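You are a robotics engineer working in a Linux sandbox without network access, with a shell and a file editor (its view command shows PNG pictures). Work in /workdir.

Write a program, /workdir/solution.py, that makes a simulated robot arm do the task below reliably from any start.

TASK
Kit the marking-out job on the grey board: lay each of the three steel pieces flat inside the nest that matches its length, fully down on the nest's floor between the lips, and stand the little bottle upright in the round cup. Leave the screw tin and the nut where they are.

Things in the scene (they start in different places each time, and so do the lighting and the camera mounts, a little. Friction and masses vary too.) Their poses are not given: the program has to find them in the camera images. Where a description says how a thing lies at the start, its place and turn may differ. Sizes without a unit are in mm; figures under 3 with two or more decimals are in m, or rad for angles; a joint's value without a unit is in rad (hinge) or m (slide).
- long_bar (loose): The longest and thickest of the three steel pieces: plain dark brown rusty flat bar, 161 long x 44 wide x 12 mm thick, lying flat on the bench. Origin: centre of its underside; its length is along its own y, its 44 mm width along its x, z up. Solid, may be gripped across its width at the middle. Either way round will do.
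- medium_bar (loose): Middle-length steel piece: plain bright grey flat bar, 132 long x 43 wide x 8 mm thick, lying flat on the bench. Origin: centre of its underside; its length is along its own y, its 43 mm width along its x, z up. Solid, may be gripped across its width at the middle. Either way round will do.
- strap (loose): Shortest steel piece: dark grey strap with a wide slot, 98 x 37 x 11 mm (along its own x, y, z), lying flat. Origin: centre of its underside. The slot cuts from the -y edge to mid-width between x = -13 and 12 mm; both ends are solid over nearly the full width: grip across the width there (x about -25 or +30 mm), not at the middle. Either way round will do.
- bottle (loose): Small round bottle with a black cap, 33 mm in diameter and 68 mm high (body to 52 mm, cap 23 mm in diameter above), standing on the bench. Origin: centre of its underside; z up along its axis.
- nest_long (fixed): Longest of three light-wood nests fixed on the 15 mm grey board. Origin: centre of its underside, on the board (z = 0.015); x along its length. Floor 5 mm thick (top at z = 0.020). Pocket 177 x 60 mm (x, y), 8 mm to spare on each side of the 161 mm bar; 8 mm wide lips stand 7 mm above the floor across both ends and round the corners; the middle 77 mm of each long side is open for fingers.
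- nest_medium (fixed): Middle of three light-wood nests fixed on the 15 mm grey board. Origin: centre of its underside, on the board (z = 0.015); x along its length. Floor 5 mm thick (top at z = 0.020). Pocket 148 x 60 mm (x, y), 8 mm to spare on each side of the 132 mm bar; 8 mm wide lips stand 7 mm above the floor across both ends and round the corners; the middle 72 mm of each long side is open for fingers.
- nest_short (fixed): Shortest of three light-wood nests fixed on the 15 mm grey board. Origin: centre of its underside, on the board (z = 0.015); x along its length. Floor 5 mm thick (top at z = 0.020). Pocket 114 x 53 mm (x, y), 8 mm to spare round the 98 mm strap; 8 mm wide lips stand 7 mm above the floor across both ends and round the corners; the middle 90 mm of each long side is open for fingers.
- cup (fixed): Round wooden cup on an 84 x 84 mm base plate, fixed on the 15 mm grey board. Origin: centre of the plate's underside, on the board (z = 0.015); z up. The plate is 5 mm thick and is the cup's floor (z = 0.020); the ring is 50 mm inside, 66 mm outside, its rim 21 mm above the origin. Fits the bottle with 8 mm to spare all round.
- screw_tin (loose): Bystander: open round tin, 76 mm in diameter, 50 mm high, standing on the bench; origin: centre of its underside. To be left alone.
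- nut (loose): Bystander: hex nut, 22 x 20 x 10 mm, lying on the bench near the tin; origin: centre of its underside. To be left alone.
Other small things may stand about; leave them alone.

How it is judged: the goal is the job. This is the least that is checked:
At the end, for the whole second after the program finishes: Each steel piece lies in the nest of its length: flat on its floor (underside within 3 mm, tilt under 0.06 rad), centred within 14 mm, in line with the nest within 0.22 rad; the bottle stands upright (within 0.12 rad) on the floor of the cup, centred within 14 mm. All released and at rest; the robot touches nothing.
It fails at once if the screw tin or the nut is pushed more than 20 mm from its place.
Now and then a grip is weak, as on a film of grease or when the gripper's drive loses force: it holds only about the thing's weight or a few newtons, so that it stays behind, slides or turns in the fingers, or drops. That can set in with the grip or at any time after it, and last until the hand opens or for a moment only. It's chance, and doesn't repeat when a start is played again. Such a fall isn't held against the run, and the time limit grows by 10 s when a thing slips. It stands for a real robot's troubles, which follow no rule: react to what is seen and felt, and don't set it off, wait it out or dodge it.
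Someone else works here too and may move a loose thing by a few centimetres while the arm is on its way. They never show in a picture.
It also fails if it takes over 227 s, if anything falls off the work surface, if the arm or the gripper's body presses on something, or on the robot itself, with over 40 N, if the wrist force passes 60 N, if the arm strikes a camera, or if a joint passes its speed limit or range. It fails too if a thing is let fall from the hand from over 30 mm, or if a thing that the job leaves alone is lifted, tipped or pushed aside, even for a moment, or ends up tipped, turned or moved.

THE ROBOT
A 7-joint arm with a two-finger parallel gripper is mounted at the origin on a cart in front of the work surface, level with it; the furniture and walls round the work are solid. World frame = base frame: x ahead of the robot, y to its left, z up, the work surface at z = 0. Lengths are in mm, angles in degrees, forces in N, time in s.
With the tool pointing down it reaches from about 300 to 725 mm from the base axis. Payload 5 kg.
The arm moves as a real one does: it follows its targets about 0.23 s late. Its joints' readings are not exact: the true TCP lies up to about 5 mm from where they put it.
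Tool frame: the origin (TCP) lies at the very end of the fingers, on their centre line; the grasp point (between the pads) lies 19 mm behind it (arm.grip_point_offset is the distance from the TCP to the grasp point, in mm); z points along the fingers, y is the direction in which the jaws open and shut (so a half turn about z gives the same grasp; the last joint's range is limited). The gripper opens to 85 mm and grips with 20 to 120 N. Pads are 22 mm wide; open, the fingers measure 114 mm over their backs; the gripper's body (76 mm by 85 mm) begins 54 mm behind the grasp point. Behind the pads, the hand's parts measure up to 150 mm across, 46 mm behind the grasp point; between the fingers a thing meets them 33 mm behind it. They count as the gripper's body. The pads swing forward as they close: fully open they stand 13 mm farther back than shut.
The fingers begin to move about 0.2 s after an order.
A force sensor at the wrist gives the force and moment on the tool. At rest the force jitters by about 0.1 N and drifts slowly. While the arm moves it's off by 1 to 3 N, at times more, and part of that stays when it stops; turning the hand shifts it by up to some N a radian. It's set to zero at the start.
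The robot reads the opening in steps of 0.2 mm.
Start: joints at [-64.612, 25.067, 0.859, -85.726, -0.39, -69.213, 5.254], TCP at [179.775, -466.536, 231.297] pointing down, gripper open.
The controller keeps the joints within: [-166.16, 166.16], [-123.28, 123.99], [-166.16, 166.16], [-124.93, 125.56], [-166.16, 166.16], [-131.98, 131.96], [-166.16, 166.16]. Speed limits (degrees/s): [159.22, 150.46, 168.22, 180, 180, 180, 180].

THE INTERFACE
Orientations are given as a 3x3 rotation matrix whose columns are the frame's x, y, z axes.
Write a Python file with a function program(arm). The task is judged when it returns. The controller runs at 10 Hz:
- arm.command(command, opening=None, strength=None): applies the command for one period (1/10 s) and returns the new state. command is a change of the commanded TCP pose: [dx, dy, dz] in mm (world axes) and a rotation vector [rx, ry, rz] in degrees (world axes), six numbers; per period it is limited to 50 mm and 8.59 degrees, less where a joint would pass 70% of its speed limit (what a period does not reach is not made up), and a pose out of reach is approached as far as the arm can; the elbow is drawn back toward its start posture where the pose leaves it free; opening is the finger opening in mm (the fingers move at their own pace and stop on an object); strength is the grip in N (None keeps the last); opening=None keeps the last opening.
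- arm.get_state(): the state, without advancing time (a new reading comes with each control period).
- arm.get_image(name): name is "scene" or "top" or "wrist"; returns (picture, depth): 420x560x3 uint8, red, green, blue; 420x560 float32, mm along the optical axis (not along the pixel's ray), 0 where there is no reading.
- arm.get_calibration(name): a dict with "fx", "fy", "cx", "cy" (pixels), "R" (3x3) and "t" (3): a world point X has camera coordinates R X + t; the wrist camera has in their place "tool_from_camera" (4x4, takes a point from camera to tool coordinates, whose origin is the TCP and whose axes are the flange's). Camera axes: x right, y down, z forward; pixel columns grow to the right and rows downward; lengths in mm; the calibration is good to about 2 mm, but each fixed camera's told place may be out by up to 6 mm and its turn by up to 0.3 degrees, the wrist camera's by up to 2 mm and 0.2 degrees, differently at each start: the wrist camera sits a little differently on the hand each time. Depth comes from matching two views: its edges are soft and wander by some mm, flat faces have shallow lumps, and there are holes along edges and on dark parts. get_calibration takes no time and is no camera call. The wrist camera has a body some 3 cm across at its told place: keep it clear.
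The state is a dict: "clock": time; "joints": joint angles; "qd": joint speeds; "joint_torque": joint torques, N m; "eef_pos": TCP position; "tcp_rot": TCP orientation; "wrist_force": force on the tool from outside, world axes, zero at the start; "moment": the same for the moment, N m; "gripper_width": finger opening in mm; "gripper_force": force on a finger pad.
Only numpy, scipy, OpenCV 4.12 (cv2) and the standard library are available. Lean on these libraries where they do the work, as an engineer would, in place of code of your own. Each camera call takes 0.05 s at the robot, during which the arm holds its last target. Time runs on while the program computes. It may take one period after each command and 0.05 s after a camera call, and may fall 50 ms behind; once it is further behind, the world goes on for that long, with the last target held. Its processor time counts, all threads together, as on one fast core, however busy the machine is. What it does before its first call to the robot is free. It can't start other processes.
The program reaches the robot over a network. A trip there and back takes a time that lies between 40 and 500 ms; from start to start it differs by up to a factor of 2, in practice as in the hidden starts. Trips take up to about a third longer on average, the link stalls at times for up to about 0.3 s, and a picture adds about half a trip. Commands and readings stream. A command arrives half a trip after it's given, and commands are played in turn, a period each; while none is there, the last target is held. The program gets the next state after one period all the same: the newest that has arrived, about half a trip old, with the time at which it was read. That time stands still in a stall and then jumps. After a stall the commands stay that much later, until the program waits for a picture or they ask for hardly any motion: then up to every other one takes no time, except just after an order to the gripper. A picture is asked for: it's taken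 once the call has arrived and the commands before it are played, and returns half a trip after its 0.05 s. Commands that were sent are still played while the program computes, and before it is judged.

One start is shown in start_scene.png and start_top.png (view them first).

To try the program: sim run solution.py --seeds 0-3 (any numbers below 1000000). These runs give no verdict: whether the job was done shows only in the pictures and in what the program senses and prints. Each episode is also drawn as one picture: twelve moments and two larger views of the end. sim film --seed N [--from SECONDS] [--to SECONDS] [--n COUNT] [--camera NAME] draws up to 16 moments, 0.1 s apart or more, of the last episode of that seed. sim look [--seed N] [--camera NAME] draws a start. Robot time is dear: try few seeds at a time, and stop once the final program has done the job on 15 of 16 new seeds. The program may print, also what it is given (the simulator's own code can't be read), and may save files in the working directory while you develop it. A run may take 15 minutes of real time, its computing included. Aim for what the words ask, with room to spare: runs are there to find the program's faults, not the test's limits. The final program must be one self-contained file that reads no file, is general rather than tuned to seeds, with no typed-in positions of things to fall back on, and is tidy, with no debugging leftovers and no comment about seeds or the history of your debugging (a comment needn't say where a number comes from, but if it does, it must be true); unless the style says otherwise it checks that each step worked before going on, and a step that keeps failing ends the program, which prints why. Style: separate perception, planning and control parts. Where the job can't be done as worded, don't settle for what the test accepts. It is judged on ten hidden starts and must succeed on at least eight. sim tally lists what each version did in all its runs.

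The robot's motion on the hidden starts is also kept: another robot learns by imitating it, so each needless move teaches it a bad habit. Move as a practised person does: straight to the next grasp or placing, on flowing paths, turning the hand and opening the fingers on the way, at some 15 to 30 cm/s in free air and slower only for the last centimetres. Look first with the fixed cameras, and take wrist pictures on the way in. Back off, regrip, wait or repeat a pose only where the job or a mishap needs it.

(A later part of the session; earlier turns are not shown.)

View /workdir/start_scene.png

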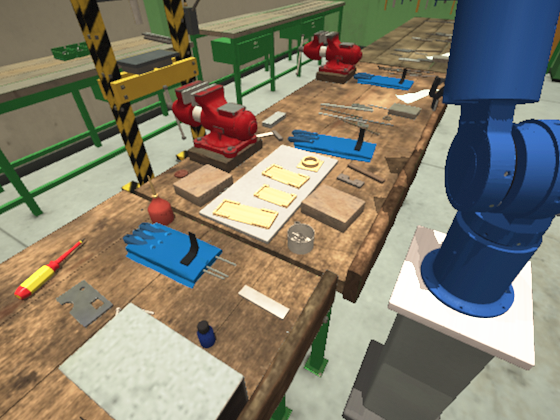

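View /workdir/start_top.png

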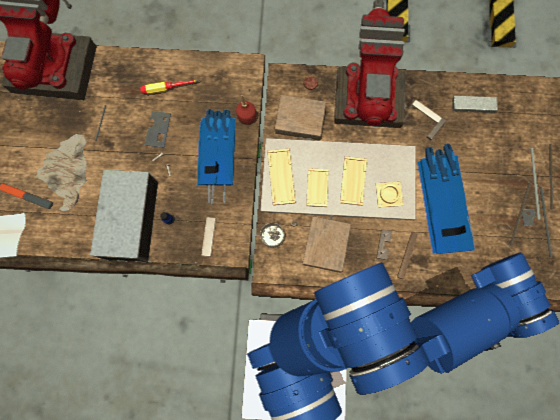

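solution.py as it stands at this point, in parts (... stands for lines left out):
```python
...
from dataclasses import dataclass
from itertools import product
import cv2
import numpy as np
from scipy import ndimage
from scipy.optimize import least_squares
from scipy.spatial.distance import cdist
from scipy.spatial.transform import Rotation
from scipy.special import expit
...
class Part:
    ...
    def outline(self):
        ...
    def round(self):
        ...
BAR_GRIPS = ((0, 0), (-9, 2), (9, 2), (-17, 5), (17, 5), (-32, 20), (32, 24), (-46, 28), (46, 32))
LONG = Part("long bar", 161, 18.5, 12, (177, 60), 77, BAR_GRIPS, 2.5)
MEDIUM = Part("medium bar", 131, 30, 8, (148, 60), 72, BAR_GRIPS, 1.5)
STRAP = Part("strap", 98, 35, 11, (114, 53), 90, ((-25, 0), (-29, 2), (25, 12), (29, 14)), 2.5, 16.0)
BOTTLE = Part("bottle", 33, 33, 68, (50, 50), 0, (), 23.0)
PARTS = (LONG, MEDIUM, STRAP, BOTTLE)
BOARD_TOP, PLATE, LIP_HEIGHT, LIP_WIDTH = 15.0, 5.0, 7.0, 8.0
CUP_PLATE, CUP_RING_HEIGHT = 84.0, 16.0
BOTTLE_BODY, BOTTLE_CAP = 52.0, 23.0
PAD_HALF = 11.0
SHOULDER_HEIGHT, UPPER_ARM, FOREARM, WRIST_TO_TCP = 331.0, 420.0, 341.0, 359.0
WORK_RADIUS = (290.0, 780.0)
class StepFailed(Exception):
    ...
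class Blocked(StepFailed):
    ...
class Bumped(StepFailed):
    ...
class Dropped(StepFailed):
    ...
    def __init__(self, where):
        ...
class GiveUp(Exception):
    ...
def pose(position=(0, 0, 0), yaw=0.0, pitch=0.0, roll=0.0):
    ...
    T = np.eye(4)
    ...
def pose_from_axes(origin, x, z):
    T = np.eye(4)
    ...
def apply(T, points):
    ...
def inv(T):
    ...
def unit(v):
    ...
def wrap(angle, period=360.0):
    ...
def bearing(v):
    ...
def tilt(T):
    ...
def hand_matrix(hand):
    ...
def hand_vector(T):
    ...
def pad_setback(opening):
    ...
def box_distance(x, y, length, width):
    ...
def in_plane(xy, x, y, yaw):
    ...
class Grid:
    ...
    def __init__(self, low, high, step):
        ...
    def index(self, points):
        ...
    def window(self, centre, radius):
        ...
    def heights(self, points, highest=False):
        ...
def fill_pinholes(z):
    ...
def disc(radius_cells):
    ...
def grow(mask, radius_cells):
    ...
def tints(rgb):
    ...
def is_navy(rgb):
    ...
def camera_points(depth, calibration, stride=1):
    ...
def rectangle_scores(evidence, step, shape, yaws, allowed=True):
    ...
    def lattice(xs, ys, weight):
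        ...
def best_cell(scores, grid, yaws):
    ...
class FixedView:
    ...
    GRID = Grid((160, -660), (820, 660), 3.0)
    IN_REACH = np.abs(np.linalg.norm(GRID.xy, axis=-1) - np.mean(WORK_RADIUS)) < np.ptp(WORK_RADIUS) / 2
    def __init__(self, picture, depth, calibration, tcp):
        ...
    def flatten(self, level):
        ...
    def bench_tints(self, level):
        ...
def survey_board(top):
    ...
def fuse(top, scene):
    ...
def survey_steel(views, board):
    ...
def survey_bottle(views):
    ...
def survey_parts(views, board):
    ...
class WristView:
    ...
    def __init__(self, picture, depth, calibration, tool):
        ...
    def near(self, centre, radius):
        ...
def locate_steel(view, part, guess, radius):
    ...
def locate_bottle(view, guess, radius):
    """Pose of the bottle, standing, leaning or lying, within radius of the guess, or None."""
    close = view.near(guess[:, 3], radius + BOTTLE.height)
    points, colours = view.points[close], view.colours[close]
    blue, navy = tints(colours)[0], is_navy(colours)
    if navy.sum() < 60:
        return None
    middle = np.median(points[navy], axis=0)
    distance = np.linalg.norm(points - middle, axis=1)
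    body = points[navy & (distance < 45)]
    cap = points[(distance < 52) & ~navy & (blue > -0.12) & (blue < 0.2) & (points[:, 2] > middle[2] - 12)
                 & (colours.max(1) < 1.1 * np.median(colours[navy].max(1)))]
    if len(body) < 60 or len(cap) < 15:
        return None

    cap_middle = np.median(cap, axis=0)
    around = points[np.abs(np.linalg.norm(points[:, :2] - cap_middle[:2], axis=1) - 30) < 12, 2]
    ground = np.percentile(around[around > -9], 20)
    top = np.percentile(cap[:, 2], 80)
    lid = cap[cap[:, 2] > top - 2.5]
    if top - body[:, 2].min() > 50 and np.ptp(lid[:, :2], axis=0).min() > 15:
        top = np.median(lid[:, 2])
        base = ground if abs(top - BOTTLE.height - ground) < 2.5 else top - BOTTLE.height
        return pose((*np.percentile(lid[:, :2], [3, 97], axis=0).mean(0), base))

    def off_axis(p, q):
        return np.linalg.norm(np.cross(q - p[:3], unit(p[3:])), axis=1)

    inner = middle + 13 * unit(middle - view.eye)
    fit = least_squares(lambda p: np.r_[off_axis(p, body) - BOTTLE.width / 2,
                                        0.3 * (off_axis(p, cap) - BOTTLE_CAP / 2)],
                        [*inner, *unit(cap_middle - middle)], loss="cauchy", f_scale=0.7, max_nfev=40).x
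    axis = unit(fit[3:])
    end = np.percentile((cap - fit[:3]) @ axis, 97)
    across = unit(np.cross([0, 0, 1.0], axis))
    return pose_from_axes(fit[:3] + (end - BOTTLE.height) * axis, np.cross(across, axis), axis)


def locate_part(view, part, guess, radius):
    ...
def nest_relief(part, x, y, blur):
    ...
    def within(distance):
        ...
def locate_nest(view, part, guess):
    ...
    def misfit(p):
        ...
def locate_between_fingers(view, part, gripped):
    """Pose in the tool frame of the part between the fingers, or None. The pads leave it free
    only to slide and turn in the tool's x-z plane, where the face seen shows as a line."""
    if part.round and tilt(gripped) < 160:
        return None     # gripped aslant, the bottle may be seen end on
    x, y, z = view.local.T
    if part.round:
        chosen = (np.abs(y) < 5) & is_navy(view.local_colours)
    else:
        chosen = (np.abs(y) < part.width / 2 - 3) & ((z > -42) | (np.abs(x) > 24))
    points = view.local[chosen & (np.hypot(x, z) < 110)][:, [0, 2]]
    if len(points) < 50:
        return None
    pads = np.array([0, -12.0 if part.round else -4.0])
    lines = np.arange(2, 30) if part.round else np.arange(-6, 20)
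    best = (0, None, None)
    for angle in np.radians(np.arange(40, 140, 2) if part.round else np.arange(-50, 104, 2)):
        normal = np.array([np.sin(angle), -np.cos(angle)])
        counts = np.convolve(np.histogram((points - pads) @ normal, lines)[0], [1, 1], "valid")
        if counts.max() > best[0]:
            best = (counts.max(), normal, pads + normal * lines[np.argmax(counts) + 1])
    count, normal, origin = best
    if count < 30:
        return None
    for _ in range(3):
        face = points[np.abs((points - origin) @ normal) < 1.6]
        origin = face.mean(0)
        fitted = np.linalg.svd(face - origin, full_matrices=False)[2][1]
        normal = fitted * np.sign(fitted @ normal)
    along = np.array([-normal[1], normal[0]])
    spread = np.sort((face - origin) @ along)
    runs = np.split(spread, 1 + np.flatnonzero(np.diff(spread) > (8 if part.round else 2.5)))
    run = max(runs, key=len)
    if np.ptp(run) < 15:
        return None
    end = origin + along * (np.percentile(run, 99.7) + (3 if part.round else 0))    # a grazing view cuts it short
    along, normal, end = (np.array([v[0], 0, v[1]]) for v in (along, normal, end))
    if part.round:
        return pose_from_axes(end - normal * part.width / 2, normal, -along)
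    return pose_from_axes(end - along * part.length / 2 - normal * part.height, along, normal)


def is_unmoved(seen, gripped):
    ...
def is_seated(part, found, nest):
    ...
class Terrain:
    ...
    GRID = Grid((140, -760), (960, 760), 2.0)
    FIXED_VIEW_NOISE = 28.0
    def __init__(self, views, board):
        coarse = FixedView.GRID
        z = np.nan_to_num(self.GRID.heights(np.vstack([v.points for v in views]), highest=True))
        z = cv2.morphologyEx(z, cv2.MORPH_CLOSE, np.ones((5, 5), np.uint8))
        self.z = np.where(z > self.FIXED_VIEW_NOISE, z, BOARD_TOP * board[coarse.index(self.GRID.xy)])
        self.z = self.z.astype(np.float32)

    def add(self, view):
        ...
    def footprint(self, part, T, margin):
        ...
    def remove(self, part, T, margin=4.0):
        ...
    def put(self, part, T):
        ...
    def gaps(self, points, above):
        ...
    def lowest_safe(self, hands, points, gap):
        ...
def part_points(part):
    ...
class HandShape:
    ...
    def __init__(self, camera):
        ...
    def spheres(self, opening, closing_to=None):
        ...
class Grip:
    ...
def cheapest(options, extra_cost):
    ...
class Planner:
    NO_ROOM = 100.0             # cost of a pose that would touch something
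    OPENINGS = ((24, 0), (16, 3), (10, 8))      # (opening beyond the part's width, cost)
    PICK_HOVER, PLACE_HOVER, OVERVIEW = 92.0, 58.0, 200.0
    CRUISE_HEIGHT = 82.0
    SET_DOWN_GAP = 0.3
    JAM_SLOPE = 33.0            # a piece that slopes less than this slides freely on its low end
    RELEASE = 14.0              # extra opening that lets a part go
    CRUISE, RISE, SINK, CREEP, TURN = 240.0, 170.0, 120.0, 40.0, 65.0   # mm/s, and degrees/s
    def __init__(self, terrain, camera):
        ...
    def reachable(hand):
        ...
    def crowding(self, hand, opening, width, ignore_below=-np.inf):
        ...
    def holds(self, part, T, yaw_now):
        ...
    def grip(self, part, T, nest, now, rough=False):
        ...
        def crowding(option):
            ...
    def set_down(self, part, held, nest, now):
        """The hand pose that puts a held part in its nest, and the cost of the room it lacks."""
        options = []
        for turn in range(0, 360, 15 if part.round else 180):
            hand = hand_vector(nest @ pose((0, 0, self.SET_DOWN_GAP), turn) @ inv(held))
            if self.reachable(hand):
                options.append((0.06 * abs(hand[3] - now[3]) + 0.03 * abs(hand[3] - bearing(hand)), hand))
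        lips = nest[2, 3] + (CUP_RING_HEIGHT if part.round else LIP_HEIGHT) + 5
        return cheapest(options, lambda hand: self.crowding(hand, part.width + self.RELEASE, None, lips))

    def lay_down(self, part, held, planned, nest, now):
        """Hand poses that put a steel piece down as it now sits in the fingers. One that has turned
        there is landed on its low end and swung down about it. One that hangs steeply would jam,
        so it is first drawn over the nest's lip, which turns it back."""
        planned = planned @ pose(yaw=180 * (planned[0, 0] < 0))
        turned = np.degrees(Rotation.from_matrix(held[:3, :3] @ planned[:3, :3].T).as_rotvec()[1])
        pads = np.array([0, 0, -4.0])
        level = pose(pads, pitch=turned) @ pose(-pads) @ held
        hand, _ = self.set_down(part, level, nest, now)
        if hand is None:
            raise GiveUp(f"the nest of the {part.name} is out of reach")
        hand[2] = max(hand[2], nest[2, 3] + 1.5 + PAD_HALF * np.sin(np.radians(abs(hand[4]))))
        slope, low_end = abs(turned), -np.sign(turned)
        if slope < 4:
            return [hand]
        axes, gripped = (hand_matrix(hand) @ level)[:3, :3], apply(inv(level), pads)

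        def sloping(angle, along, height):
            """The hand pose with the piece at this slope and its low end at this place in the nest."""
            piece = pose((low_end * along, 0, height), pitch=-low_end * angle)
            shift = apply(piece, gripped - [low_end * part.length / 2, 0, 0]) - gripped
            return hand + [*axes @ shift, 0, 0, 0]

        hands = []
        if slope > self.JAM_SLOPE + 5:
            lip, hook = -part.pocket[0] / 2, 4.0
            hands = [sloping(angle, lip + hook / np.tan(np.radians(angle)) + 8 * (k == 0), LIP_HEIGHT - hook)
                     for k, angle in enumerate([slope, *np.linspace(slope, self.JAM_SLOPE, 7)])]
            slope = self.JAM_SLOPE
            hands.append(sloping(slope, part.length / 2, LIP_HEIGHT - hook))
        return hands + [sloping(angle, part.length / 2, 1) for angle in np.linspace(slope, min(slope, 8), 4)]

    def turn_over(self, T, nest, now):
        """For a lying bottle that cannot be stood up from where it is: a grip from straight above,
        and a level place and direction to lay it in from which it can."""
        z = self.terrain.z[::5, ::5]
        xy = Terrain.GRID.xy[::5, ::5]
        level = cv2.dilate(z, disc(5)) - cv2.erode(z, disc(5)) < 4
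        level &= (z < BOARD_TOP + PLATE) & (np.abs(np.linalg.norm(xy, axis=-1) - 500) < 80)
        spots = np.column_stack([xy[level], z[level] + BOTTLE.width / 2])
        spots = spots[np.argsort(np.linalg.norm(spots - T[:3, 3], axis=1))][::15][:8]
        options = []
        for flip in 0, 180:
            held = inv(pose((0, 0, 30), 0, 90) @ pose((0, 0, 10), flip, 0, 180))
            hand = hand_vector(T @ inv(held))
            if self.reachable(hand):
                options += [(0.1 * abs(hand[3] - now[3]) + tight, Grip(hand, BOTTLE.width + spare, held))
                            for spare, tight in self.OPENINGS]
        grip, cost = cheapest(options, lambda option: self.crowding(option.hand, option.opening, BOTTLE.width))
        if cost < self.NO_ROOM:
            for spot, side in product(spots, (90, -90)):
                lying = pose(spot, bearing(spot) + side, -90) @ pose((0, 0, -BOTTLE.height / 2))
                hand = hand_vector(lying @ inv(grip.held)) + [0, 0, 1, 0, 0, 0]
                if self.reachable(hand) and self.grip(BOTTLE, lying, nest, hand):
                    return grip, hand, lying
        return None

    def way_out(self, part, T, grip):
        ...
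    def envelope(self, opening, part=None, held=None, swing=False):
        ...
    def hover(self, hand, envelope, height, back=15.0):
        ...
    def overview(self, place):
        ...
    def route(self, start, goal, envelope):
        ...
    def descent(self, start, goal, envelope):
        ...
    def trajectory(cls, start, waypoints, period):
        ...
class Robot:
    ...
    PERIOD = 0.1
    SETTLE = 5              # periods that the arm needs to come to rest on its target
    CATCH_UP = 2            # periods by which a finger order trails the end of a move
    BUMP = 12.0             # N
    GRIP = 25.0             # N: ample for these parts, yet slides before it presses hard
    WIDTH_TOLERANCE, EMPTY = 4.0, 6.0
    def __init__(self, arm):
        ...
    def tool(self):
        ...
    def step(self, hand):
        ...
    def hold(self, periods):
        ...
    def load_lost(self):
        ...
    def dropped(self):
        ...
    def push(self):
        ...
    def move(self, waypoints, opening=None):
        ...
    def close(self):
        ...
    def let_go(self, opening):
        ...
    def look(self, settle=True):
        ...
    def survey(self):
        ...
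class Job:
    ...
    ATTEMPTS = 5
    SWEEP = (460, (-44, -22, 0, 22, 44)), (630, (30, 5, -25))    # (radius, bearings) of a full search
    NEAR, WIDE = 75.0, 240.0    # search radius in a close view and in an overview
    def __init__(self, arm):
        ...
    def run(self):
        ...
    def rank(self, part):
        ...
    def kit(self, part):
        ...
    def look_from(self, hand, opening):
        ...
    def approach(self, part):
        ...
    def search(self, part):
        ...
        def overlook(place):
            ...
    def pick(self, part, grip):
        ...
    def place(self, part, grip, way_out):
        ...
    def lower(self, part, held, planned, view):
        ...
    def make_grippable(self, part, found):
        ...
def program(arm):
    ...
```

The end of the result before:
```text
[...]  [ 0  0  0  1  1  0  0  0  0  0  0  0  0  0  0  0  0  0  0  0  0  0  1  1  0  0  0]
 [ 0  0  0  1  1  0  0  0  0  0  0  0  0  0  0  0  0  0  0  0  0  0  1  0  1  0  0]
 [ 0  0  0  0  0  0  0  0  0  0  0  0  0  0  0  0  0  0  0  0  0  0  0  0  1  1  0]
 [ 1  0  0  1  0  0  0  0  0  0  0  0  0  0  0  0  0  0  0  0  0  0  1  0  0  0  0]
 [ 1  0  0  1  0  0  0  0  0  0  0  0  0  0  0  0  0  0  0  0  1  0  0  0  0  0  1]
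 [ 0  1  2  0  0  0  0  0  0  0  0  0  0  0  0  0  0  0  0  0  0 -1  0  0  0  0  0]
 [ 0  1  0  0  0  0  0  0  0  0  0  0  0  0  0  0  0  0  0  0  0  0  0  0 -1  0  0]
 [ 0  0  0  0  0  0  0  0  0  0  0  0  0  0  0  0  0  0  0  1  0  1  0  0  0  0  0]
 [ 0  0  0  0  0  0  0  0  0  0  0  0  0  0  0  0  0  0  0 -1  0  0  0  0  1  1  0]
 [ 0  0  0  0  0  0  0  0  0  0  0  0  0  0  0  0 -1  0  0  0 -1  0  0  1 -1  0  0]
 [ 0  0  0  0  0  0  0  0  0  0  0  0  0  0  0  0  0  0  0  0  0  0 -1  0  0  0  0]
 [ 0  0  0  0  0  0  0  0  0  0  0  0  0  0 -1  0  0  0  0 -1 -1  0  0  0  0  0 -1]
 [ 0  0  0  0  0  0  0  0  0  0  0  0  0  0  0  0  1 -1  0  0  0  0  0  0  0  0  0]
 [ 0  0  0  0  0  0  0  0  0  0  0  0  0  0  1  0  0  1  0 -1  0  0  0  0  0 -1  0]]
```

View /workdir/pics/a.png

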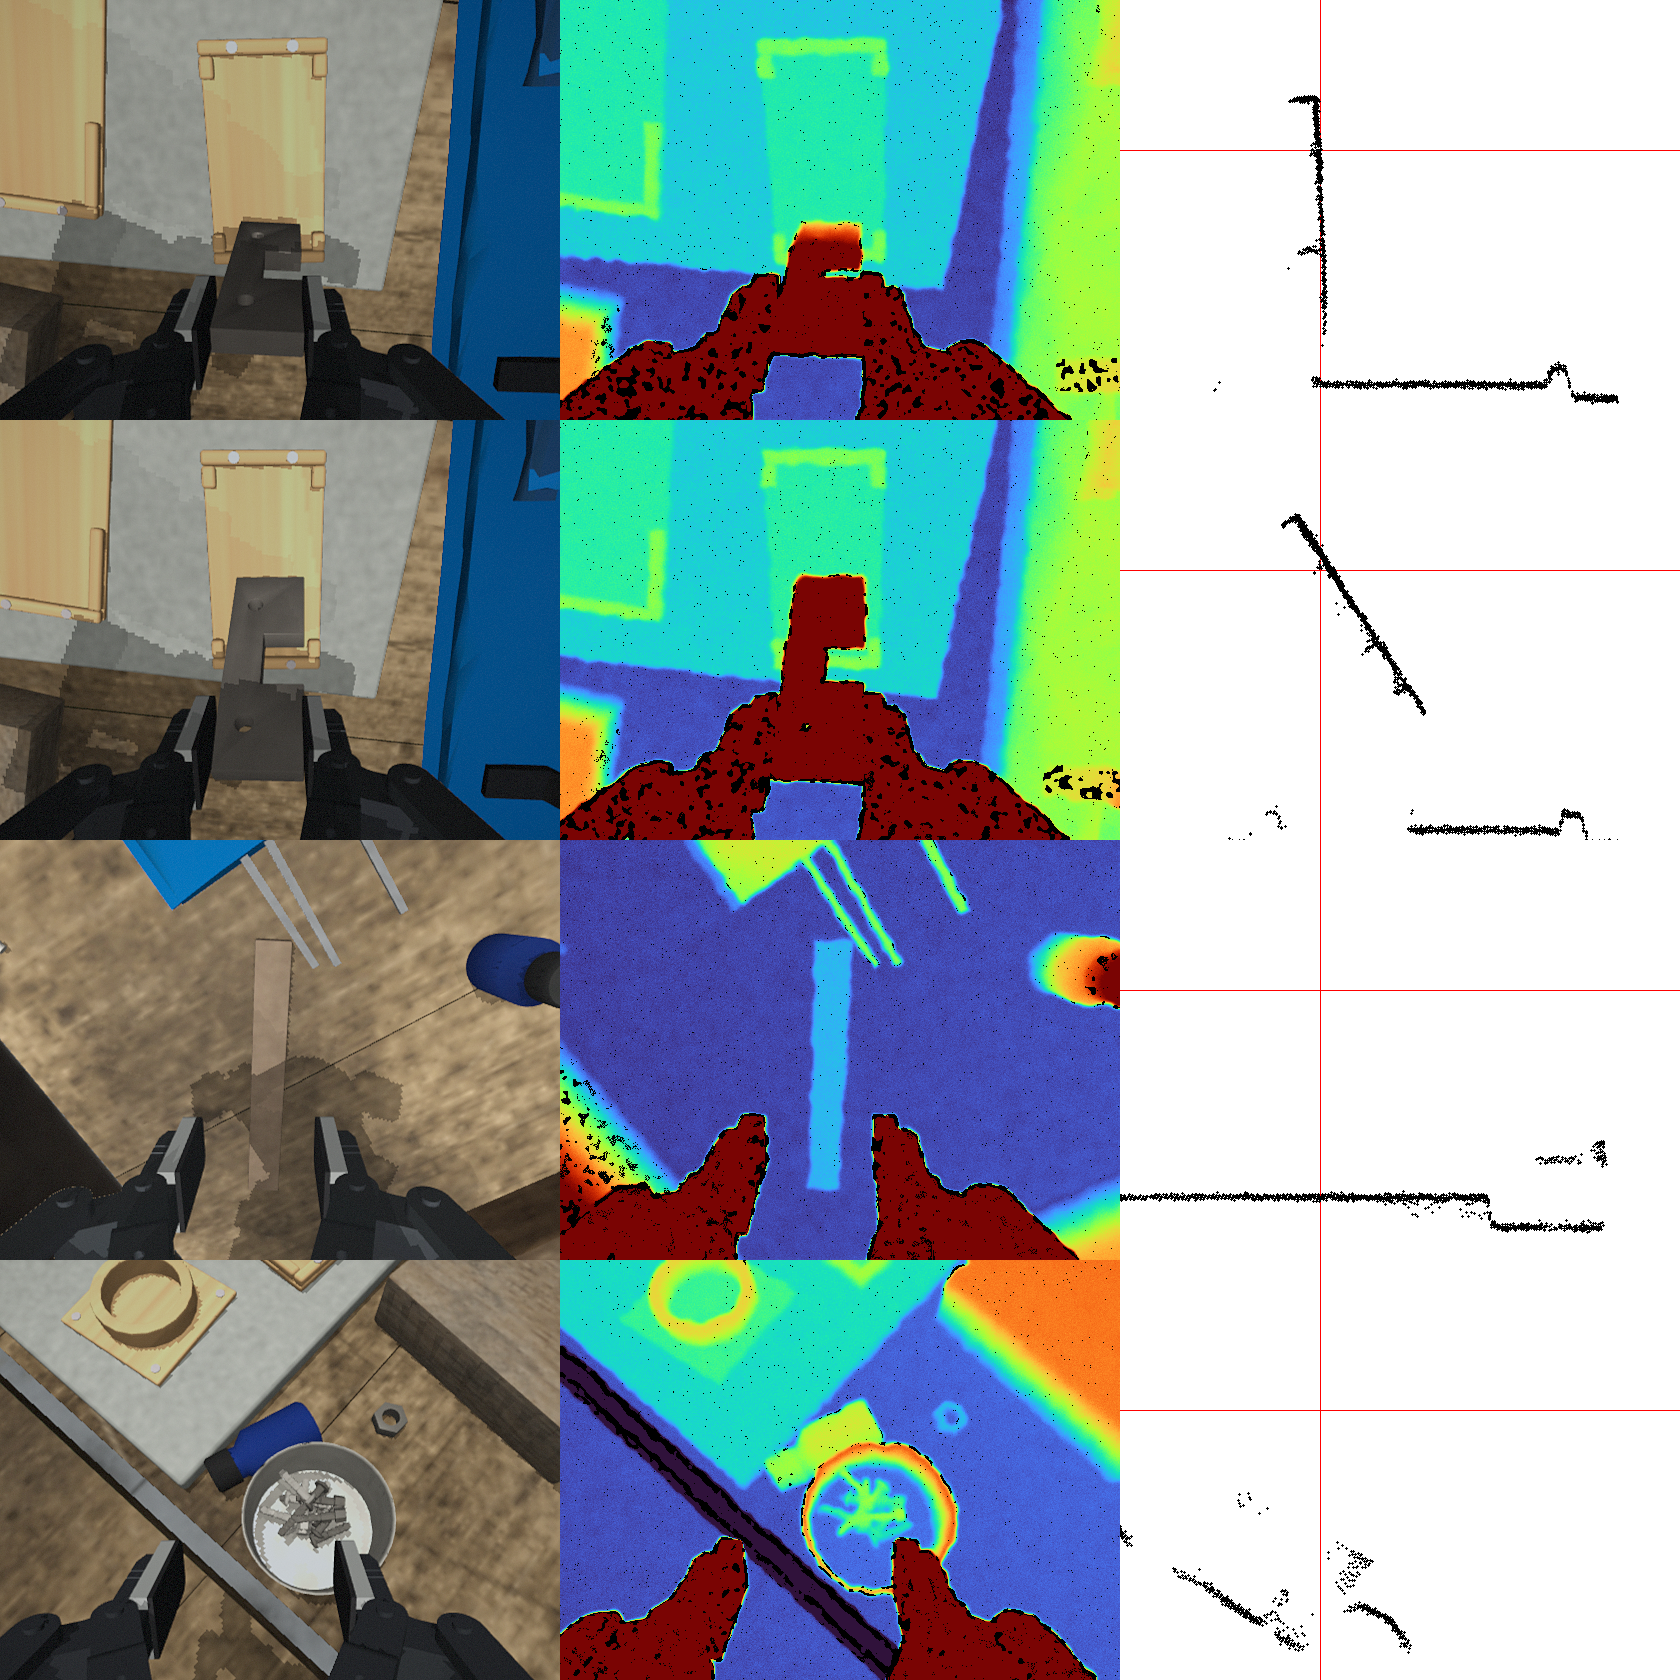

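```bash
cd /workdir; python3 - <<'E'
exec(open('ed.py').read())
rep('''    end = origin + along * (np.percentile(run, 99.7) + (3 if part.round else 0))    # a grazing view cuts it short
''','''    near_end, far_end = np.percentile(run, [0.3, 99.7])
    if along[1] > 0.4:      # an end that points down is seen at a grazing angle, which cuts it short
        far_end = np.clip(near_end + part.length, far_end + 3, far_end + (3 if part.round else 7))
    end = origin + along * far_end
''')
rep("-part.pocket[0] / 2, 4.0","-part.pocket[0] / 2, 3.5")
rep("pose((0, 0, 10), flip, 0, 180)","pose((0, 0, -10), flip, 0, 180)")
rep('''        self.z = np.where(z > self.FIXED_VIEW_NOISE, z, BOARD_TOP * board[coarse.index(self.GRID.xy)])
        self.z = self.z.astype(np.float32)
''','''        base = (BOARD_TOP + PLATE) * grow(board, 2)[coarse.index(self.GRID.xy)]
        self.z = np.where(z > base + self.FIXED_VIEW_NOISE, z, base).astype(np.float32)
''')
rep('''        lips = nest[2, 3] + (CUP_RING_HEIGHT if part.round else LIP_HEIGHT) + 5
''','''        lips = nest[2, 3] + 25      # the grips themselves keep the fingers off the lips and the ring
''')
rep("1.1 * np.median","0.7 * np.median")
rep('''    axis = unit(fit[3:])
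    end =''','''    axis, cap = unit(fit[3:]), cap[off_axis(fit, cap) < BOTTLE_CAP / 2 + 2]
    if len(cap) < 15 or np.median(np.abs(off_axis(fit, body) - BOTTLE.width / 2)) > 1.5:
        return None
    end =''')
save()
E
cat -n solution.py | sed -n 1,620p
```

```bash
cd /workdir; cat -n solution.py | sed -n '620,$p'
```

```text
     1	"""Kit the marking-out job: three steel pieces into their nests, the bottle into its cup.
     2	
     3	Perception  colour in the fixed cameras finds things roughly, wrist depth finds them exactly.
     4	Planning    picks grips and routes that keep hand, camera and load clear of a height map.
     5	Control     streams smooth moves, watches force and grip, and checks every step.
     6	
     7	Lengths are in mm and angles in degrees. A thing's pose is a 4x4 matrix with its origin at the
     8	centre of its underside, z up and x along its length. A hand pose is (x, y, z, yaw, pitch, roll).
     9	"""
    10	from dataclasses import dataclass
    11	from itertools import product
    12	
    13	import cv2
    14	import numpy as np
    15	from scipy import ndimage
    16	from scipy.optimize import least_squares
    17	from scipy.spatial.distance import cdist
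    18	from scipy.spatial.transform import Rotation
    19	from scipy.special import expit
    20	
    21	cv2.setNumThreads(1)
    22	
    23	
    24	# ======================================================================== the job and the robot
    25	
    26	@dataclass(frozen=True)
    27	class Part:
    28	    name: str
    29	    length: float
    30	    width: float        # across the steel itself, which for the bars is less than the listed width
    31	    height: float
    32	    pocket: tuple       # inside size of its nest or cup
    33	    finger_gap: float   # open stretch in each long side of the nest
    34	    grips: tuple        # (place along the length, cost) of each allowed grip
    35	    tip_height: float   # fingertips above the underside when gripped
    36	    slot: float = 0.0   # half length of a cut-away middle, with some to spare
    37	
    38	    @property
    39	    def outline(self):
    40	        return self.length, self.width, self.slot
    41	
    42	    @property
    43	    def round(self):
    44	        return self.finger_gap == 0
    45	
    46	
    47	BAR_GRIPS = ((0, 0), (-9, 2), (9, 2), (-17, 5), (17, 5), (-32, 20), (32, 24), (-46, 28), (46, 32))
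    48	LONG = Part("long bar", 161, 18.5, 12, (177, 60), 77, BAR_GRIPS, 2.5)
    49	MEDIUM = Part("medium bar", 131, 30, 8, (148, 60), 72, BAR_GRIPS, 1.5)
    50	STRAP = Part("strap", 98, 35, 11, (114, 53), 90, ((-25, 0), (-29, 2), (25, 12), (29, 14)), 2.5, 16.0)
    51	BOTTLE = Part("bottle", 33, 33, 68, (50, 50), 0, (), 23.0)
    52	PARTS = (LONG, MEDIUM, STRAP, BOTTLE)
    53	
    54	BOARD_TOP, PLATE, LIP_HEIGHT, LIP_WIDTH = 15.0, 5.0, 7.0, 8.0
    55	CUP_PLATE, CUP_RING_HEIGHT = 84.0, 16.0
    56	BOTTLE_BODY, BOTTLE_CAP = 52.0, 23.0
    57	PAD_HALF = 11.0
    58	SHOULDER_HEIGHT, UPPER_ARM, FOREARM, WRIST_TO_TCP = 331.0, 420.0, 341.0, 359.0
    59	WORK_RADIUS = (290.0, 780.0)
    60	
    61	
    62	class StepFailed(Exception):
    63	    """A step did not work, but may when it is tried again."""
    64	
    65	
    66	class Blocked(StepFailed):
    67	    """There is no room to grip a part."""
    68	
    69	
    70	class Bumped(StepFailed):
    71	    """The hand or its load touched something on the way."""
    72	
    73	
    74	class Dropped(StepFailed):
    75	    """The load left the fingers at this place."""
    76	
    77	    def __init__(self, where):
    78	        super().__init__("it slipped from the fingers")
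    79	        self.where = where
    80	
    81	
    82	class GiveUp(Exception):
    83	    """The job cannot go on."""
    84	
    85	
    86	def pose(position=(0, 0, 0), yaw=0.0, pitch=0.0, roll=0.0):
    87	    """4x4 pose; a positive pitch raises the x axis."""
    88	    T = np.eye(4)
    89	    T[:3, :3] = Rotation.from_euler("ZYX", [yaw, -pitch, roll], degrees=True).as_matrix()
    90	    T[:3, 3] = position
    91	    return T
    92	
    93	
    94	def pose_from_axes(origin, x, z):
    95	    T = np.eye(4)
    96	    T[:3] = np.column_stack([x, np.cross(z, x), z, origin])
    97	    return T
    98	
    99	
   100	def apply(T, points):
   101	    return points @ T[:3, :3].T + T[:3, 3]
   102	
   103	
   104	def inv(T):
   105	    return np.linalg.inv(T)
   106	
   107	
   108	def unit(v):
   109	    return v / np.linalg.norm(v)
   110	
   111	
   112	def wrap(angle, period=360.0):
   113	    return (angle + period / 2) % period - period / 2
   114	
   115	
   116	def bearing(v):
   117	    return np.degrees(np.arctan2(v[1], v[0]))
   118	
   119	
   120	def tilt(T):
   121	    return np.degrees(np.arccos(np.clip(T[2, 2], -1, 1)))
   122	
   123	
   124	def hand_matrix(hand):
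   125	    return pose(hand[:3], hand[3], hand[4], hand[5] + 180)
   126	
   127	
   128	def hand_vector(T):
   129	    """Hand pose of a tool frame. The yaw is counted on from the arm's bearing, so that turning
   130	    evenly from one yaw to another keeps the last joint inside its range."""
   131	    outward, pitch = bearing(T[:, 3]), np.degrees(np.arcsin(np.clip(T[2, 0], -1, 1)))
   132	    yaw, roll = outward + wrap(bearing(T[:, 0]) - outward), bearing((-T[2, 2], -T[2, 1]))
   133	    return np.array([*T[:3, 3], yaw, pitch, roll])
   134	
   135	
   136	def pad_setback(opening):
   137	    """How far the fingertips stand behind the TCP at this opening."""
   138	    return 57.0 - np.sqrt(57.0 ** 2 - (opening / 2 - 5.4) ** 2)
   139	
   140	
   141	def box_distance(x, y, length, width):
   142	    """Signed distance to the outline of a centred rectangle, negative inside."""
   143	    return np.maximum(np.abs(x) - length / 2, np.abs(y) - width / 2)
   144	
   145	
   146	def in_plane(xy, x, y, yaw):
   147	    """Coordinates of points in the plane frame at (x, y) turned by yaw."""
   148	    c, s = np.cos(np.radians(yaw)), np.sin(np.radians(yaw))
   149	    dx, dy = xy[..., 0] - x, xy[..., 1] - y
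   150	    return c * dx + s * dy, c * dy - s * dx
   151	
   152	
   153	# =================================================================================== perception
   154	
   155	class Grid:
   156	    """Cells over the bench; rows run along x and columns along y."""
   157	
   158	    def __init__(self, low, high, step):
   159	        self.low, self.step = np.array(low, float), step
   160	        axes = [np.arange(a, b, step) for a, b in zip(low, high)]
   161	        self.xy = np.stack(np.meshgrid(*axes, indexing="ij"), -1)
   162	        self.shape = self.xy.shape[:2]
   163	
   164	    def index(self, points):
   165	        ij = np.rint((points[..., :2] - self.low) / self.step).astype(int)
   166	        ij = np.clip(ij, 0, np.array(self.shape) - 1)
   167	        return ij[..., 0], ij[..., 1]
   168	
   169	    def window(self, centre, radius):
   170	        (i0, i1), (j0, j1) = self.index(np.array([centre[:2] - radius, centre[:2] + radius]))
   171	        return slice(i0, i1 + 1), slice(j0, j1 + 1)
   172	
   173	    def heights(self, points, highest=False):
   174	        """Mean or greatest height of the points in each cell, NaN where there are none."""
   175	        cell = np.ravel_multi_index(self.index(points), self.shape)
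   176	        size = self.shape[0] * self.shape[1]
   177	        if highest:
   178	            z = np.full(size, np.nan)
   179	            np.fmax.at(z, cell, points[:, 2])
   180	        else:
   181	            count = np.bincount(cell, minlength=size)
   182	            z = np.bincount(cell, points[:, 2], size) / np.where(count, count, np.nan)
   183	        z = z.reshape(self.shape).astype(np.float32)
   184	        z[[0, -1]] = z[:, [0, -1]] = np.nan     # points off the grid pile up in its border
   185	        return z
   186	
   187	
   188	def fill_pinholes(z):
   189	    """Give empty cells with enough filled neighbours the mean of those."""
   190	    seen = ~np.isnan(z)
   191	    share, total = cv2.blur(seen.astype(np.float32), (3, 3)), cv2.blur(np.nan_to_num(z), (3, 3))
   192	    return np.where(seen | (share < 0.4), z, total / np.maximum(share, 0.4))
   193	
   194	
   195	def disc(radius_cells):
   196	    size = 2 * int(round(radius_cells)) + 1
   197	    return cv2.getStructuringElement(cv2.MORPH_ELLIPSE, (size, size))
   198	
   199	
   200	def grow(mask, radius_cells):
   201	    return cv2.dilate(mask.astype(np.uint8), disc(radius_cells)) > 0
   202	
   203	
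   204	def tints(rgb):
   205	    """Blueness and purpleness as log colour ratios, which shadows hardly change."""
   206	    r, g, b = np.moveaxis(np.log(rgb.astype(np.float32) + 3), -1, 0)
   207	    return b - g, r + b - 2 * g
   208	
   209	
   210	def is_navy(rgb):
   211	    blue, purple = tints(rgb)
   212	    return (blue > 0.25) & (purple > 0.12)
   213	
   214	
   215	def camera_points(depth, calibration, stride=1):
   216	    v, u = np.mgrid[:depth.shape[0]:stride, :depth.shape[1]:stride]
   217	    z = depth[::stride, ::stride]
   218	    return np.stack([(u - calibration["cx"]) / calibration["fx"] * z,
   219	                     (v - calibration["cy"]) / calibration["fy"] * z, z], -1)
   220	
   221	
   222	def rectangle_scores(evidence, step, shape, yaws, allowed=True):
   223	    """Score, up to 2, of a (length, width, slot) outline at each yaw and allowed cell. Evidence is
   224	    +1 where a cell looks like the thing and -1 where it looks like what the thing lies on. Only
   225	    the likeliest centres are tried; the others score 0."""
   226	    def lattice(xs, ys, weight):
   227	        xy = np.array(list(product(xs, ys)))
   228	        return np.column_stack([xy, np.full(len(xy), weight / len(xy))])
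   229	
   230	    length, width, slot = shape
   231	    along = np.linspace(-1, 1, 16) * (length / 2 - 3)
   232	    across = np.linspace(-1, 1, 4) * (width / 2 - 3)
   233	    both = np.array([-1, 1])
   234	    probes = np.vstack([lattice(along[np.abs(along) >= slot], across, 1.0),
   235	                        lattice(along, both * (width / 2 + 5), -0.6),
   236	                        lattice(both * (length / 2 + 5), across, -0.4)])
   237	    promise = np.where(allowed, cv2.blur(evidence, (int(width / step),) * 2), -1)
   238	    centres = np.argpartition(-promise, 900, axis=None)[:900]
   239	    i, j = np.unravel_index(centres[promise.flat[centres] > -0.3], evidence.shape)
   240	    border = int((length + width) / 2 / step) + 3
   241	    padded = np.pad(cv2.GaussianBlur(evidence, (3, 3), 0), border)
   242	    flat = np.ravel_multi_index((i + border, j + border), padded.shape)
   243	    scores = np.zeros((len(yaws), *evidence.shape), np.float32)
   244	    for k, yaw in enumerate(yaws):
   245	        di, dj = np.rint(np.array(in_plane(probes, 0, 0, -yaw)) / step).astype(int)
   246	        scores[k, i, j] = padded.take(flat[:, None] + di * padded.shape[1] + dj) @ probes[:, 2].astype(np.float32)
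   247	    return scores
   248	
   249	
   250	def best_cell(scores, grid, yaws):
   251	    k, i, j = np.unravel_index(np.argmax(scores), scores.shape)
   252	    return scores[k, i, j], (*grid.xy[i, j], yaws[k])
   253	
   254	
   255	class FixedView:
   256	    """One fixed camera's picture, laid flat on the bench."""
   257	
   258	    GRID = Grid((160, -660), (820, 660), 3.0)
   259	    IN_REACH = np.abs(np.linalg.norm(GRID.xy, axis=-1) - np.mean(WORK_RADIUS)) < np.ptp(WORK_RADIUS) / 2
   260	
   261	    def __init__(self, picture, depth, calibration, tcp):
   262	        self.picture, self.calibration = picture, calibration
   263	        world = (camera_points(depth, calibration) - calibration["t"]) @ calibration["R"]
   264	        z = world[..., 2]
   265	        near_hand = (np.linalg.norm(world[..., :2] - tcp[:2], axis=-1) < 120) & (z > tcp[2] - 15)
   266	        robot = grow((depth > 0) & ((z > 280) | near_hand), 5)
   267	        self.points = world[(depth > 0) & ~robot]
   268	        nearest = ndimage.distance_transform_edt(depth == 0, return_distances=False, return_indices=True)
   269	        self.z = np.where(robot, 1000, cv2.medianBlur(z[tuple(nearest)].astype(np.float32), 3))
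   270	
   271	    def flatten(self, level):
   272	        """Blueness, purpleness and seen height of each grid cell taken at this level."""
   273	        c = self.calibration
   274	        p = np.dstack([self.GRID.xy, np.full(self.GRID.shape, level)]) @ c["R"].T + c["t"]
   275	        u = (p[..., 0] / p[..., 2] * c["fx"] + c["cx"]).astype(np.float32)
   276	        v = (p[..., 1] / p[..., 2] * c["fy"] + c["cy"]).astype(np.float32)
   277	        blue, purple = tints(cv2.remap(self.picture, u, v, cv2.INTER_LINEAR))
   278	        return blue, purple, cv2.remap(self.z, u, v, cv2.INTER_NEAREST, borderValue=1000)
   279	
   280	    def bench_tints(self, level):
   281	        """As flatten, with the tints taken relative to the bare bench."""
   282	        blue, purple, z = self.flatten(level)
   283	        bench = np.abs(z) < 7
   284	        return blue - np.median(blue[bench]), purple - np.median(purple[bench]), z
   285	
   286	
   287	def survey_board(top):
   288	    """Mask of the grey board and the rough pose of each part's nest."""
   289	    grid = top.GRID
   290	    blue, _, z = top.bench_tints(BOARD_TOP + PLATE)
   291	    level = cv2.medianBlur(z, 5)
   292	    grey = (blue > 0.15) & (blue < 0.55) & (level > 2) & (level < 35)
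   293	    labels, count = ndimage.label(ndimage.binary_opening(grey, disc(1)))
   294	    if count == 0:
   295	        raise GiveUp("the grey board is not in view")
   296	    grey = labels == 1 + np.argmax(np.bincount(labels.ravel())[1:])
   297	    board = np.zeros(grid.shape, np.uint8)
   298	    cv2.fillConvexPoly(board, cv2.convexHull(cv2.findNonZero(grey.astype(np.uint8))), 1)
   299	    board = board > 0
   300	    wood = np.clip((np.median(blue[grey]) - blue - 0.13) / 0.07, -1, 1)
   301	    wood = np.where(board, wood, -0.7).astype(np.float32)
   302	
   303	    i, j = ndimage.find_objects(board.astype(int))[0]
   304	    around = Grid(grid.xy[i.start, j.start], grid.xy[i.stop - 1, j.stop - 1] + 1, grid.step)
   305	    wood, yaws, nests = wood[i, j].copy(), np.arange(-90, 90, 3), {}
   306	    for part in PARTS:
   307	        size = (CUP_PLATE,) * 2 if part.round else np.add(part.pocket, 2 * LIP_WIDTH)
   308	        score, (x, y, yaw) = best_cell(rectangle_scores(wood, grid.step, (*size, 0), yaws), around, yaws)
   309	        if score < 1.0:
   310	            raise GiveUp(f"no nest for the {part.name} is in view")
   311	        wood[box_distance(*in_plane(around.xy, x, y, yaw), *size) < 2] = -1
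   312	        nests[part] = pose((x, y, BOARD_TOP + PLATE), yaw)
   313	    return board, nests
   314	
   315	
   316	def fuse(top, scene):
   317	    """Join the two fixed cameras' scores. The top camera gives the place; the scene camera, whose
   318	    picture may be offset from it, adds its weight and sees past the arm."""
   319	    nearby = np.array([cv2.dilate(layer, np.ones((11, 11), np.uint8)) for layer in scene])
   320	    return (top + 0.8 * nearby + 0.2 * scene) / 2
   321	
   322	
   323	def survey_steel(views, board):
   324	    """Rough poses of the steel pieces that lie on the bench."""
< truncated lines 325-354 >
... > 0.1 else None
   355	
   356	
   357	def survey_parts(views, board):
   358	    found = survey_steel(views, board)
   359	    bottle = survey_bottle(views)
   360	    return found if bottle is None else {**found, BOTTLE: bottle}
   361	
   362	
   363	class WristView:
   364	    """One wrist picture: all its points in the tool frame, and the scene's points in the world."""
   365	
   366	    def __init__(self, picture, depth, calibration, tool):
   367	        self.tool = tool
   368	        self.eye = apply(tool, calibration["tool_from_camera"][:3, 3])
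   369	        kernel = np.ones((3, 3), np.uint8)
   370	        spread = cv2.dilate(depth, kernel) - cv2.erode(np.where(depth > 0, depth, 1e4), kernel)
   371	        seen, sharp = depth[::2, ::2] > 0, spread[::2, ::2] < 7
   372	        local = apply(calibration["tool_from_camera"], camera_points(depth, calibration, 2))
   373	        x, y, z = np.moveaxis(local, -1, 0)
   374	        hand = grow(seen & (z < 4) & (np.abs(y) < 82) & (np.abs(x) < 30), 4)
   375	        scene = seen & sharp & ~hand
   376	        colours = cv2.blur(picture, (3, 3))[::2, ::2]
   377	        self.local, self.local_colours = local[seen & sharp], colours[seen & sharp]
   378	        self.points, self.colours = apply(tool, local[scene]), colours[scene]
   379	
   380	    def near(self, centre, radius):
   381	        return np.linalg.norm(self.points[:, :2] - centre[:2], axis=1) < radius
   382	
   383	
   384	def locate_steel(view, part, guess, radius):
   385	    """Pose of a steel piece that lies within radius of the guess, on whatever surface, or None."""
   386	    centre, half = guess[:2, 3], radius + part.length / 2 + 20
   387	    grid = Grid(centre - half, centre + half, 2.0)
   388	    z = fill_pinholes(grid.heights(view.points))
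   389	    seen = ~np.isnan(z)
   390	    if seen.sum() < 1000:
   391	        return None
   392	    floor = np.percentile(z[seen & (z > -9)], 10)
   393	    ground = cv2.erode(np.where(seen & (z > floor - 3), z, np.float32(1e3)), np.ones((25, 25), np.uint8))
   394	    ground = cv2.dilate(np.where(ground < 1e3, ground, np.float32(floor)), np.ones((25, 25), np.uint8))
   395	    raised = np.nan_to_num(z - ground - 0.8)
   396	    usable = seen & (raised < part.height + 13)
   397	    evidence = np.where(usable, np.clip(4 * raised / part.height - 2, -1, 1), np.float32(0))
   398	
   399	    yaws = np.arange(-90, 90, 4)
   400	    allowed = np.linalg.norm(grid.xy - centre, axis=-1) < radius
   401	    scores = rectangle_scores(evidence, grid.step, part.outline, yaws, allowed)
   402	    score, start = best_cell(scores, grid, yaws)
   403	    if score < 1.35:
   404	        return None
   405	
   406	    u, v = in_plane(grid.xy, *start)
   407	    cells = usable & (box_distance(u, v, part.length, part.width) < 7) & (np.abs(u) >= part.slot)
   408	    xy, filled = grid.xy[cells], (evidence[cells] + 1) / 2
   409	    x, y, yaw = least_squares(
   410	        lambda p: expit(-box_distance(*in_plane(xy, *p), part.length, part.width)) - filled, start).x
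   411	
   412	    u, v = in_plane(grid.xy, x, y, yaw)
   413	    face = usable & (evidence > 0.5) & (box_distance(u, v, part.length, part.width) < -4)
   414	    A, heights = np.column_stack([np.ones(face.sum()), u[face], v[face]]), z[face]
   415	    top, along, across = least_squares(lambda p: A @ p - heights, [np.median(heights), 0, 0],
   416	                                       loss="cauchy", f_scale=0.5).x
   417	    pitch, roll = np.degrees(np.arctan([along, across]))
   418	    face_pose = pose((x, y, top), yaw, pitch * (abs(pitch) > 1.5), roll * (abs(roll) > 5))
   419	    return face_pose @ pose((0, 0, -part.height))
   420	
   421	
   422	def locate_bottle(view, guess, radius):
   423	    """Pose of the bottle, standing, leaning or lying, within radius of the guess, or None."""
   424	    close = view.near(guess[:, 3], radius + BOTTLE.height)
   425	    points, colours = view.points[close], view.colours[close]
   426	    blue, navy = tints(colours)[0], is_navy(colours)
   427	    if navy.sum() < 60:
   428	        return None
   429	    middle = np.median(points[navy], axis=0)
   430	    distance = np.linalg.norm(points - middle, axis=1)
   431	    body = points[navy & (distance < 45)]
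   432	    cap = points[(distance < 52) & ~navy & (blue > -0.12) & (blue < 0.2) & (points[:, 2] > middle[2] - 12)
   433	                 & (colours.max(1) < 0.7 * np.median(colours[navy].max(1)))]
   434	    if len(body) < 60 or len(cap) < 15:
   435	        return None
   436	
   437	    cap_middle = np.median(cap, axis=0)
   438	    around = points[np.abs(np.linalg.norm(points[:, :2] - cap_middle[:2], axis=1) - 30) < 12, 2]
   439	    ground = np.percentile(around[around > -9], 20)
   440	    top = np.percentile(cap[:, 2], 80)
   441	    lid = cap[cap[:, 2] > top - 2.5]
   442	    if top - body[:, 2].min() > 50 and np.ptp(lid[:, :2], axis=0).min() > 15:
   443	        top = np.median(lid[:, 2])
   444	        base = ground if abs(top - BOTTLE.height - ground) < 2.5 else top - BOTTLE.height
   445	        return pose((*np.percentile(lid[:, :2], [3, 97], axis=0).mean(0), base))
   446	
   447	    def off_axis(p, q):
   448	        return np.linalg.norm(np.cross(q - p[:3], unit(p[3:])), axis=1)
   449	
   450	    inner = middle + 13 * unit(middle - view.eye)
   451	    fit = least_squares(lambda p: np.r_[off_axis(p, body) - BOTTLE.width / 2,
   452	                                        0.3 * (off_axis(p, cap) - BOTTLE_CAP / 2)],
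   453	                        [*inner, *unit(cap_middle - middle)], loss="cauchy", f_scale=0.7, max_nfev=40).x
   454	    axis, cap = unit(fit[3:]), cap[off_axis(fit, cap) < BOTTLE_CAP / 2 + 2]
   455	    if len(cap) < 15 or np.median(np.abs(off_axis(fit, body) - BOTTLE.width / 2)) > 1.5:
   456	        return None
   457	    end = np.percentile((cap - fit[:3]) @ axis, 97)
   458	    across = unit(np.cross([0, 0, 1.0], axis))
   459	    return pose_from_axes(fit[:3] + (end - BOTTLE.height) * axis, np.cross(across, axis), axis)
   460	
   461	
   462	def locate_part(view, part, guess, radius):
   463	    return locate_bottle(view, guess, radius) if part.round else locate_steel(view, part, guess, radius)
   464	
   465	
   466	def nest_relief(part, x, y, blur):
   467	    """Height of the nest above the board at points of its own frame."""
   468	    def within(distance):
   469	        return expit(-distance / blur)
   470	
   471	    if part.round:
   472	        ring = np.abs(np.hypot(x, y) - (part.pocket[0] + LIP_WIDTH) / 2) - LIP_WIDTH / 2
   473	        return PLATE * within(box_distance(x, y, CUP_PLATE, CUP_PLATE)) + CUP_RING_HEIGHT * within(ring)
   474	    pocket = box_distance(x, y, *part.pocket)
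   475	    lips = within(-pocket) * within(part.finger_gap / 2 - np.abs(x))
   476	    return within(pocket - LIP_WIDTH) * (PLATE + LIP_HEIGHT * lips)
   477	
   478	
   479	def locate_nest(view, part, guess):
   480	    """Pose of the centre of the nest's floor, or None."""
   481	    x0, y0, yaw0 = *guess[:2, 3], bearing(guess[:, 0])
   482	    low = view.points[:, 2] < BOARD_TOP + PLATE + CUP_RING_HEIGHT + 8
   483	    edge = box_distance(*in_plane(view.points, x0, y0, yaw0), *part.pocket)
   484	    grey = low & (edge < 60) & (view.points[:, 2] > 8) & (tints(view.colours)[0] > -0.17)
   485	    if grey.sum() < 200:
   486	        return None
   487	    board = np.median(view.points[grey, 2])
   488	    points = view.points[low & (edge < 36) & (view.points[:, 2] > board - 3)]
   489	    points = points[np.random.default_rng(0).permutation(len(points))[:5000]]
   490	
   491	    few = points[:700]
   492	    shifts = np.array(list(product(range(-24, 25, 3), repeat=2))) + [x0, y0]
   493	    relief = nest_relief(part, *in_plane(few, shifts[:, :1], shifts[:, 1:], yaw0), 1.5)
   494	    start = shifts[np.argmin(np.minimum(np.abs(few[:, 2] - board - relief), 5).sum(1))]
   495	
   496	    def misfit(p):
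   497	        u, v = in_plane(points, *p[:3])
   498	        return p[3] + p[4] * u / 100 + p[5] * v / 100 + nest_relief(part, u, v, 0.8) - points[:, 2]
   499	
   500	    fit = least_squares(misfit, [*start, yaw0, board, 0, 0], loss="cauchy", max_nfev=15)
   501	    raised = points[:, 2] > board + PLATE + 4
   502	    raised &= box_distance(*in_plane(points, *fit.x[:3]), *part.pocket) < LIP_WIDTH
   503	    if raised.sum() < 30 or np.mean(np.abs(fit.fun) < 2) < 0.6:
   504	        return None
   505	    return pose((*fit.x[:2], fit.x[3] + PLATE), fit.x[2])
   506	
   507	
   508	def locate_between_fingers(view, part, gripped):
   509	    """Pose in the tool frame of the part between the fingers, or None. The pads leave it free
   510	    only to slide and turn in the tool's x-z plane, where the face seen shows as a line."""
   511	    if part.round and tilt(gripped) < 160:
   512	        return None     # gripped aslant, the bottle may be seen end on
   513	    x, y, z = view.local.T
   514	    if part.round:
   515	        chosen = (np.abs(y) < 5) & is_navy(view.local_colours)
   516	    else:
   517	        chosen = (np.abs(y) < part.width / 2 - 3) & ((z > -42) | (np.abs(x) > 24))
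   518	    points = view.local[chosen & (np.hypot(x, z) < 110)][:, [0, 2]]
   519	    if len(points) < 50:
   520	        return None
   521	    pads = np.array([0, -12.0 if part.round else -4.0])
   522	    lines = np.arange(2, 30) if part.round else np.arange(-6, 20)
   523	    best = (0, None, None)
   524	    for angle in np.radians(np.arange(40, 140, 2) if part.round else np.arange(-50, 104, 2)):
   525	        normal = np.array([np.sin(angle), -np.cos(angle)])
   526	        counts = np.convolve(np.histogram((points - pads) @ normal, lines)[0], [1, 1], "valid")
   527	        if counts.max() > best[0]:
   528	            best = (counts.max(), normal, pads + normal * lines[np.argmax(counts) + 1])
   529	    count, normal, origin = best
   530	    if count < 30:
   531	        return None
   532	    for _ in range(3):
   533	        face = points[np.abs((points - origin) @ normal) < 1.6]
   534	        origin = face.mean(0)
   535	        fitted = np.linalg.svd(face - origin, full_matrices=False)[2][1]
   536	        normal = fitted * np.sign(fitted @ normal)
   537	    along = np.array([-normal[1], normal[0]])
   538	    spread = np.sort((face - origin) @ along)
   539	    runs = np.split(spread, 1 + np.flatnonzero(np.diff(spread) > (8 if part.round else 2.5)))
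   540	    run = max(runs, key=len)
   541	    if np.ptp(run) < 15:
   542	        return None
   543	    near_end, far_end = np.percentile(run, [0.3, 99.7])
   544	    if along[1] > 0.4:      # an end that points down is seen at a grazing angle, which cuts it short
   545	        far_end = np.clip(near_end + part.length, far_end + 3, far_end + (3 if part.round else 7))
   546	    end = origin + along * far_end
   547	    along, normal, end = (np.array([v[0], 0, v[1]]) for v in (along, normal, end))
   548	    if part.round:
   549	        return pose_from_axes(end - normal * part.width / 2, normal, -along)
   550	    return pose_from_axes(end - along * part.length / 2 - normal * part.height, along, normal)
   551	
   552	
   553	def is_unmoved(seen, gripped):
   554	    """Whether the bottle sits in the fingers as it was gripped, as far as the picture can tell."""
   555	    offset = inv(gripped) @ seen
   556	    return tilt(offset) < 5 and np.linalg.norm(offset[:3, 3]) < 5
   557	
   558	
   559	def is_seated(part, found, nest):
   560	    """Whether a part at this pose rests on the floor of its nest, inside the lips."""
   561	    offset = inv(nest) @ found
   562	    if part.round:
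   563	        return np.hypot(*offset[:2, 3]) < 10 and abs(offset[2, 3]) < 6 and tilt(offset) < 6
   564	    return (abs(offset[0, 3]) < 9 and abs(offset[1, 3]) < 9 and abs(offset[2, 3]) < 2.5
   565	            and tilt(offset) < 2 and abs(wrap(bearing(offset[:, 0]), 180)) < 3)
   566	
   567	
   568	# ===================================================================================== planning
   569	
   570	class Terrain:
   571	    """Height map of all that the hand has to keep clear of."""
   572	
   573	    GRID = Grid((140, -760), (960, 760), 2.0)
   574	    FIXED_VIEW_NOISE = 28.0
   575	
   576	    def __init__(self, views, board):
   577	        coarse = FixedView.GRID
   578	        z = np.nan_to_num(self.GRID.heights(np.vstack([v.points for v in views]), highest=True))
   579	        z = cv2.morphologyEx(z, cv2.MORPH_CLOSE, np.ones((5, 5), np.uint8))
   580	        base = (BOARD_TOP + PLATE) * grow(board, 2)[coarse.index(self.GRID.xy)]
   581	        self.z = np.where(z > base + self.FIXED_VIEW_NOISE, z, base).astype(np.float32)
   582	
   583	    def add(self, view):
   584	        mean, highest = (self.GRID.heights(view.points, highest) for highest in (False, True))
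   585	        z = np.where(highest > mean + 4, highest, mean)     # thin walls count by their tops
   586	        self.z = np.where(np.isnan(z) | (self.z > view.tool[2, 3] + 60), self.z, z)
   587	
   588	    def footprint(self, part, T, margin):
   589	        window = self.GRID.window(T[:, 3], 140)
   590	        xy = self.GRID.xy[window]
   591	        if part.round:
   592	            axis = T[:2, 2] * BOTTLE.height
   593	            u, v = in_plane(xy, *(T[:2, 3] + axis / 2), bearing(axis))
   594	            beyond = np.maximum(np.abs(u) - np.linalg.norm(axis) / 2, 0)
   595	            return window, np.hypot(beyond, v) < part.width / 2 + margin
   596	        u, v = in_plane(xy, *T[:2, 3], bearing(T[:, 0]))
   597	        return window, box_distance(u, v, part.length, part.width) < margin
   598	
   599	    def remove(self, part, T, margin=4.0):
   600	        """Take a part off the map, but not what hangs over it."""
   601	        window, cells = self.footprint(part, T, margin)
   602	        outline, z = apply(T, part_points(part))[:, 2], self.z[window]
   603	        cells &= z < outline.max() + (15 if part.round else 3)
   604	        z[cells] = np.minimum(z[cells], outline.min())
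   605	
   606	    def put(self, part, T):
   607	        window, cells = self.footprint(part, T, 0)
   608	        z = self.z[window]
   609	        z[cells] = np.maximum(z[cells], apply(T, part_points(part))[:, 2].max())
   610	
   611	    def gaps(self, points, above):
   612	        """Distance from each point to the cells that are higher than above; 0 inside them."""
   613	        window = self.GRID.window(points.mean(0), 200)
   614	        z = self.z[window]
   615	        rim = (z > above) & (cv2.morphologyEx(z, cv2.MORPH_GRADIENT, np.ones((3, 3), np.uint8)) > 2)
   616	        under = self.z[self.GRID.index(points)]
   617	        gaps = np.where(under > above, np.maximum(points[:, 2] - under, 0), np.inf)
   618	        if rim.any():
   619	            aside = cdist(points[:, :2], self.GRID.xy[window][rim])
   620	            k, cell = np.nonzero(aside < 30)
```

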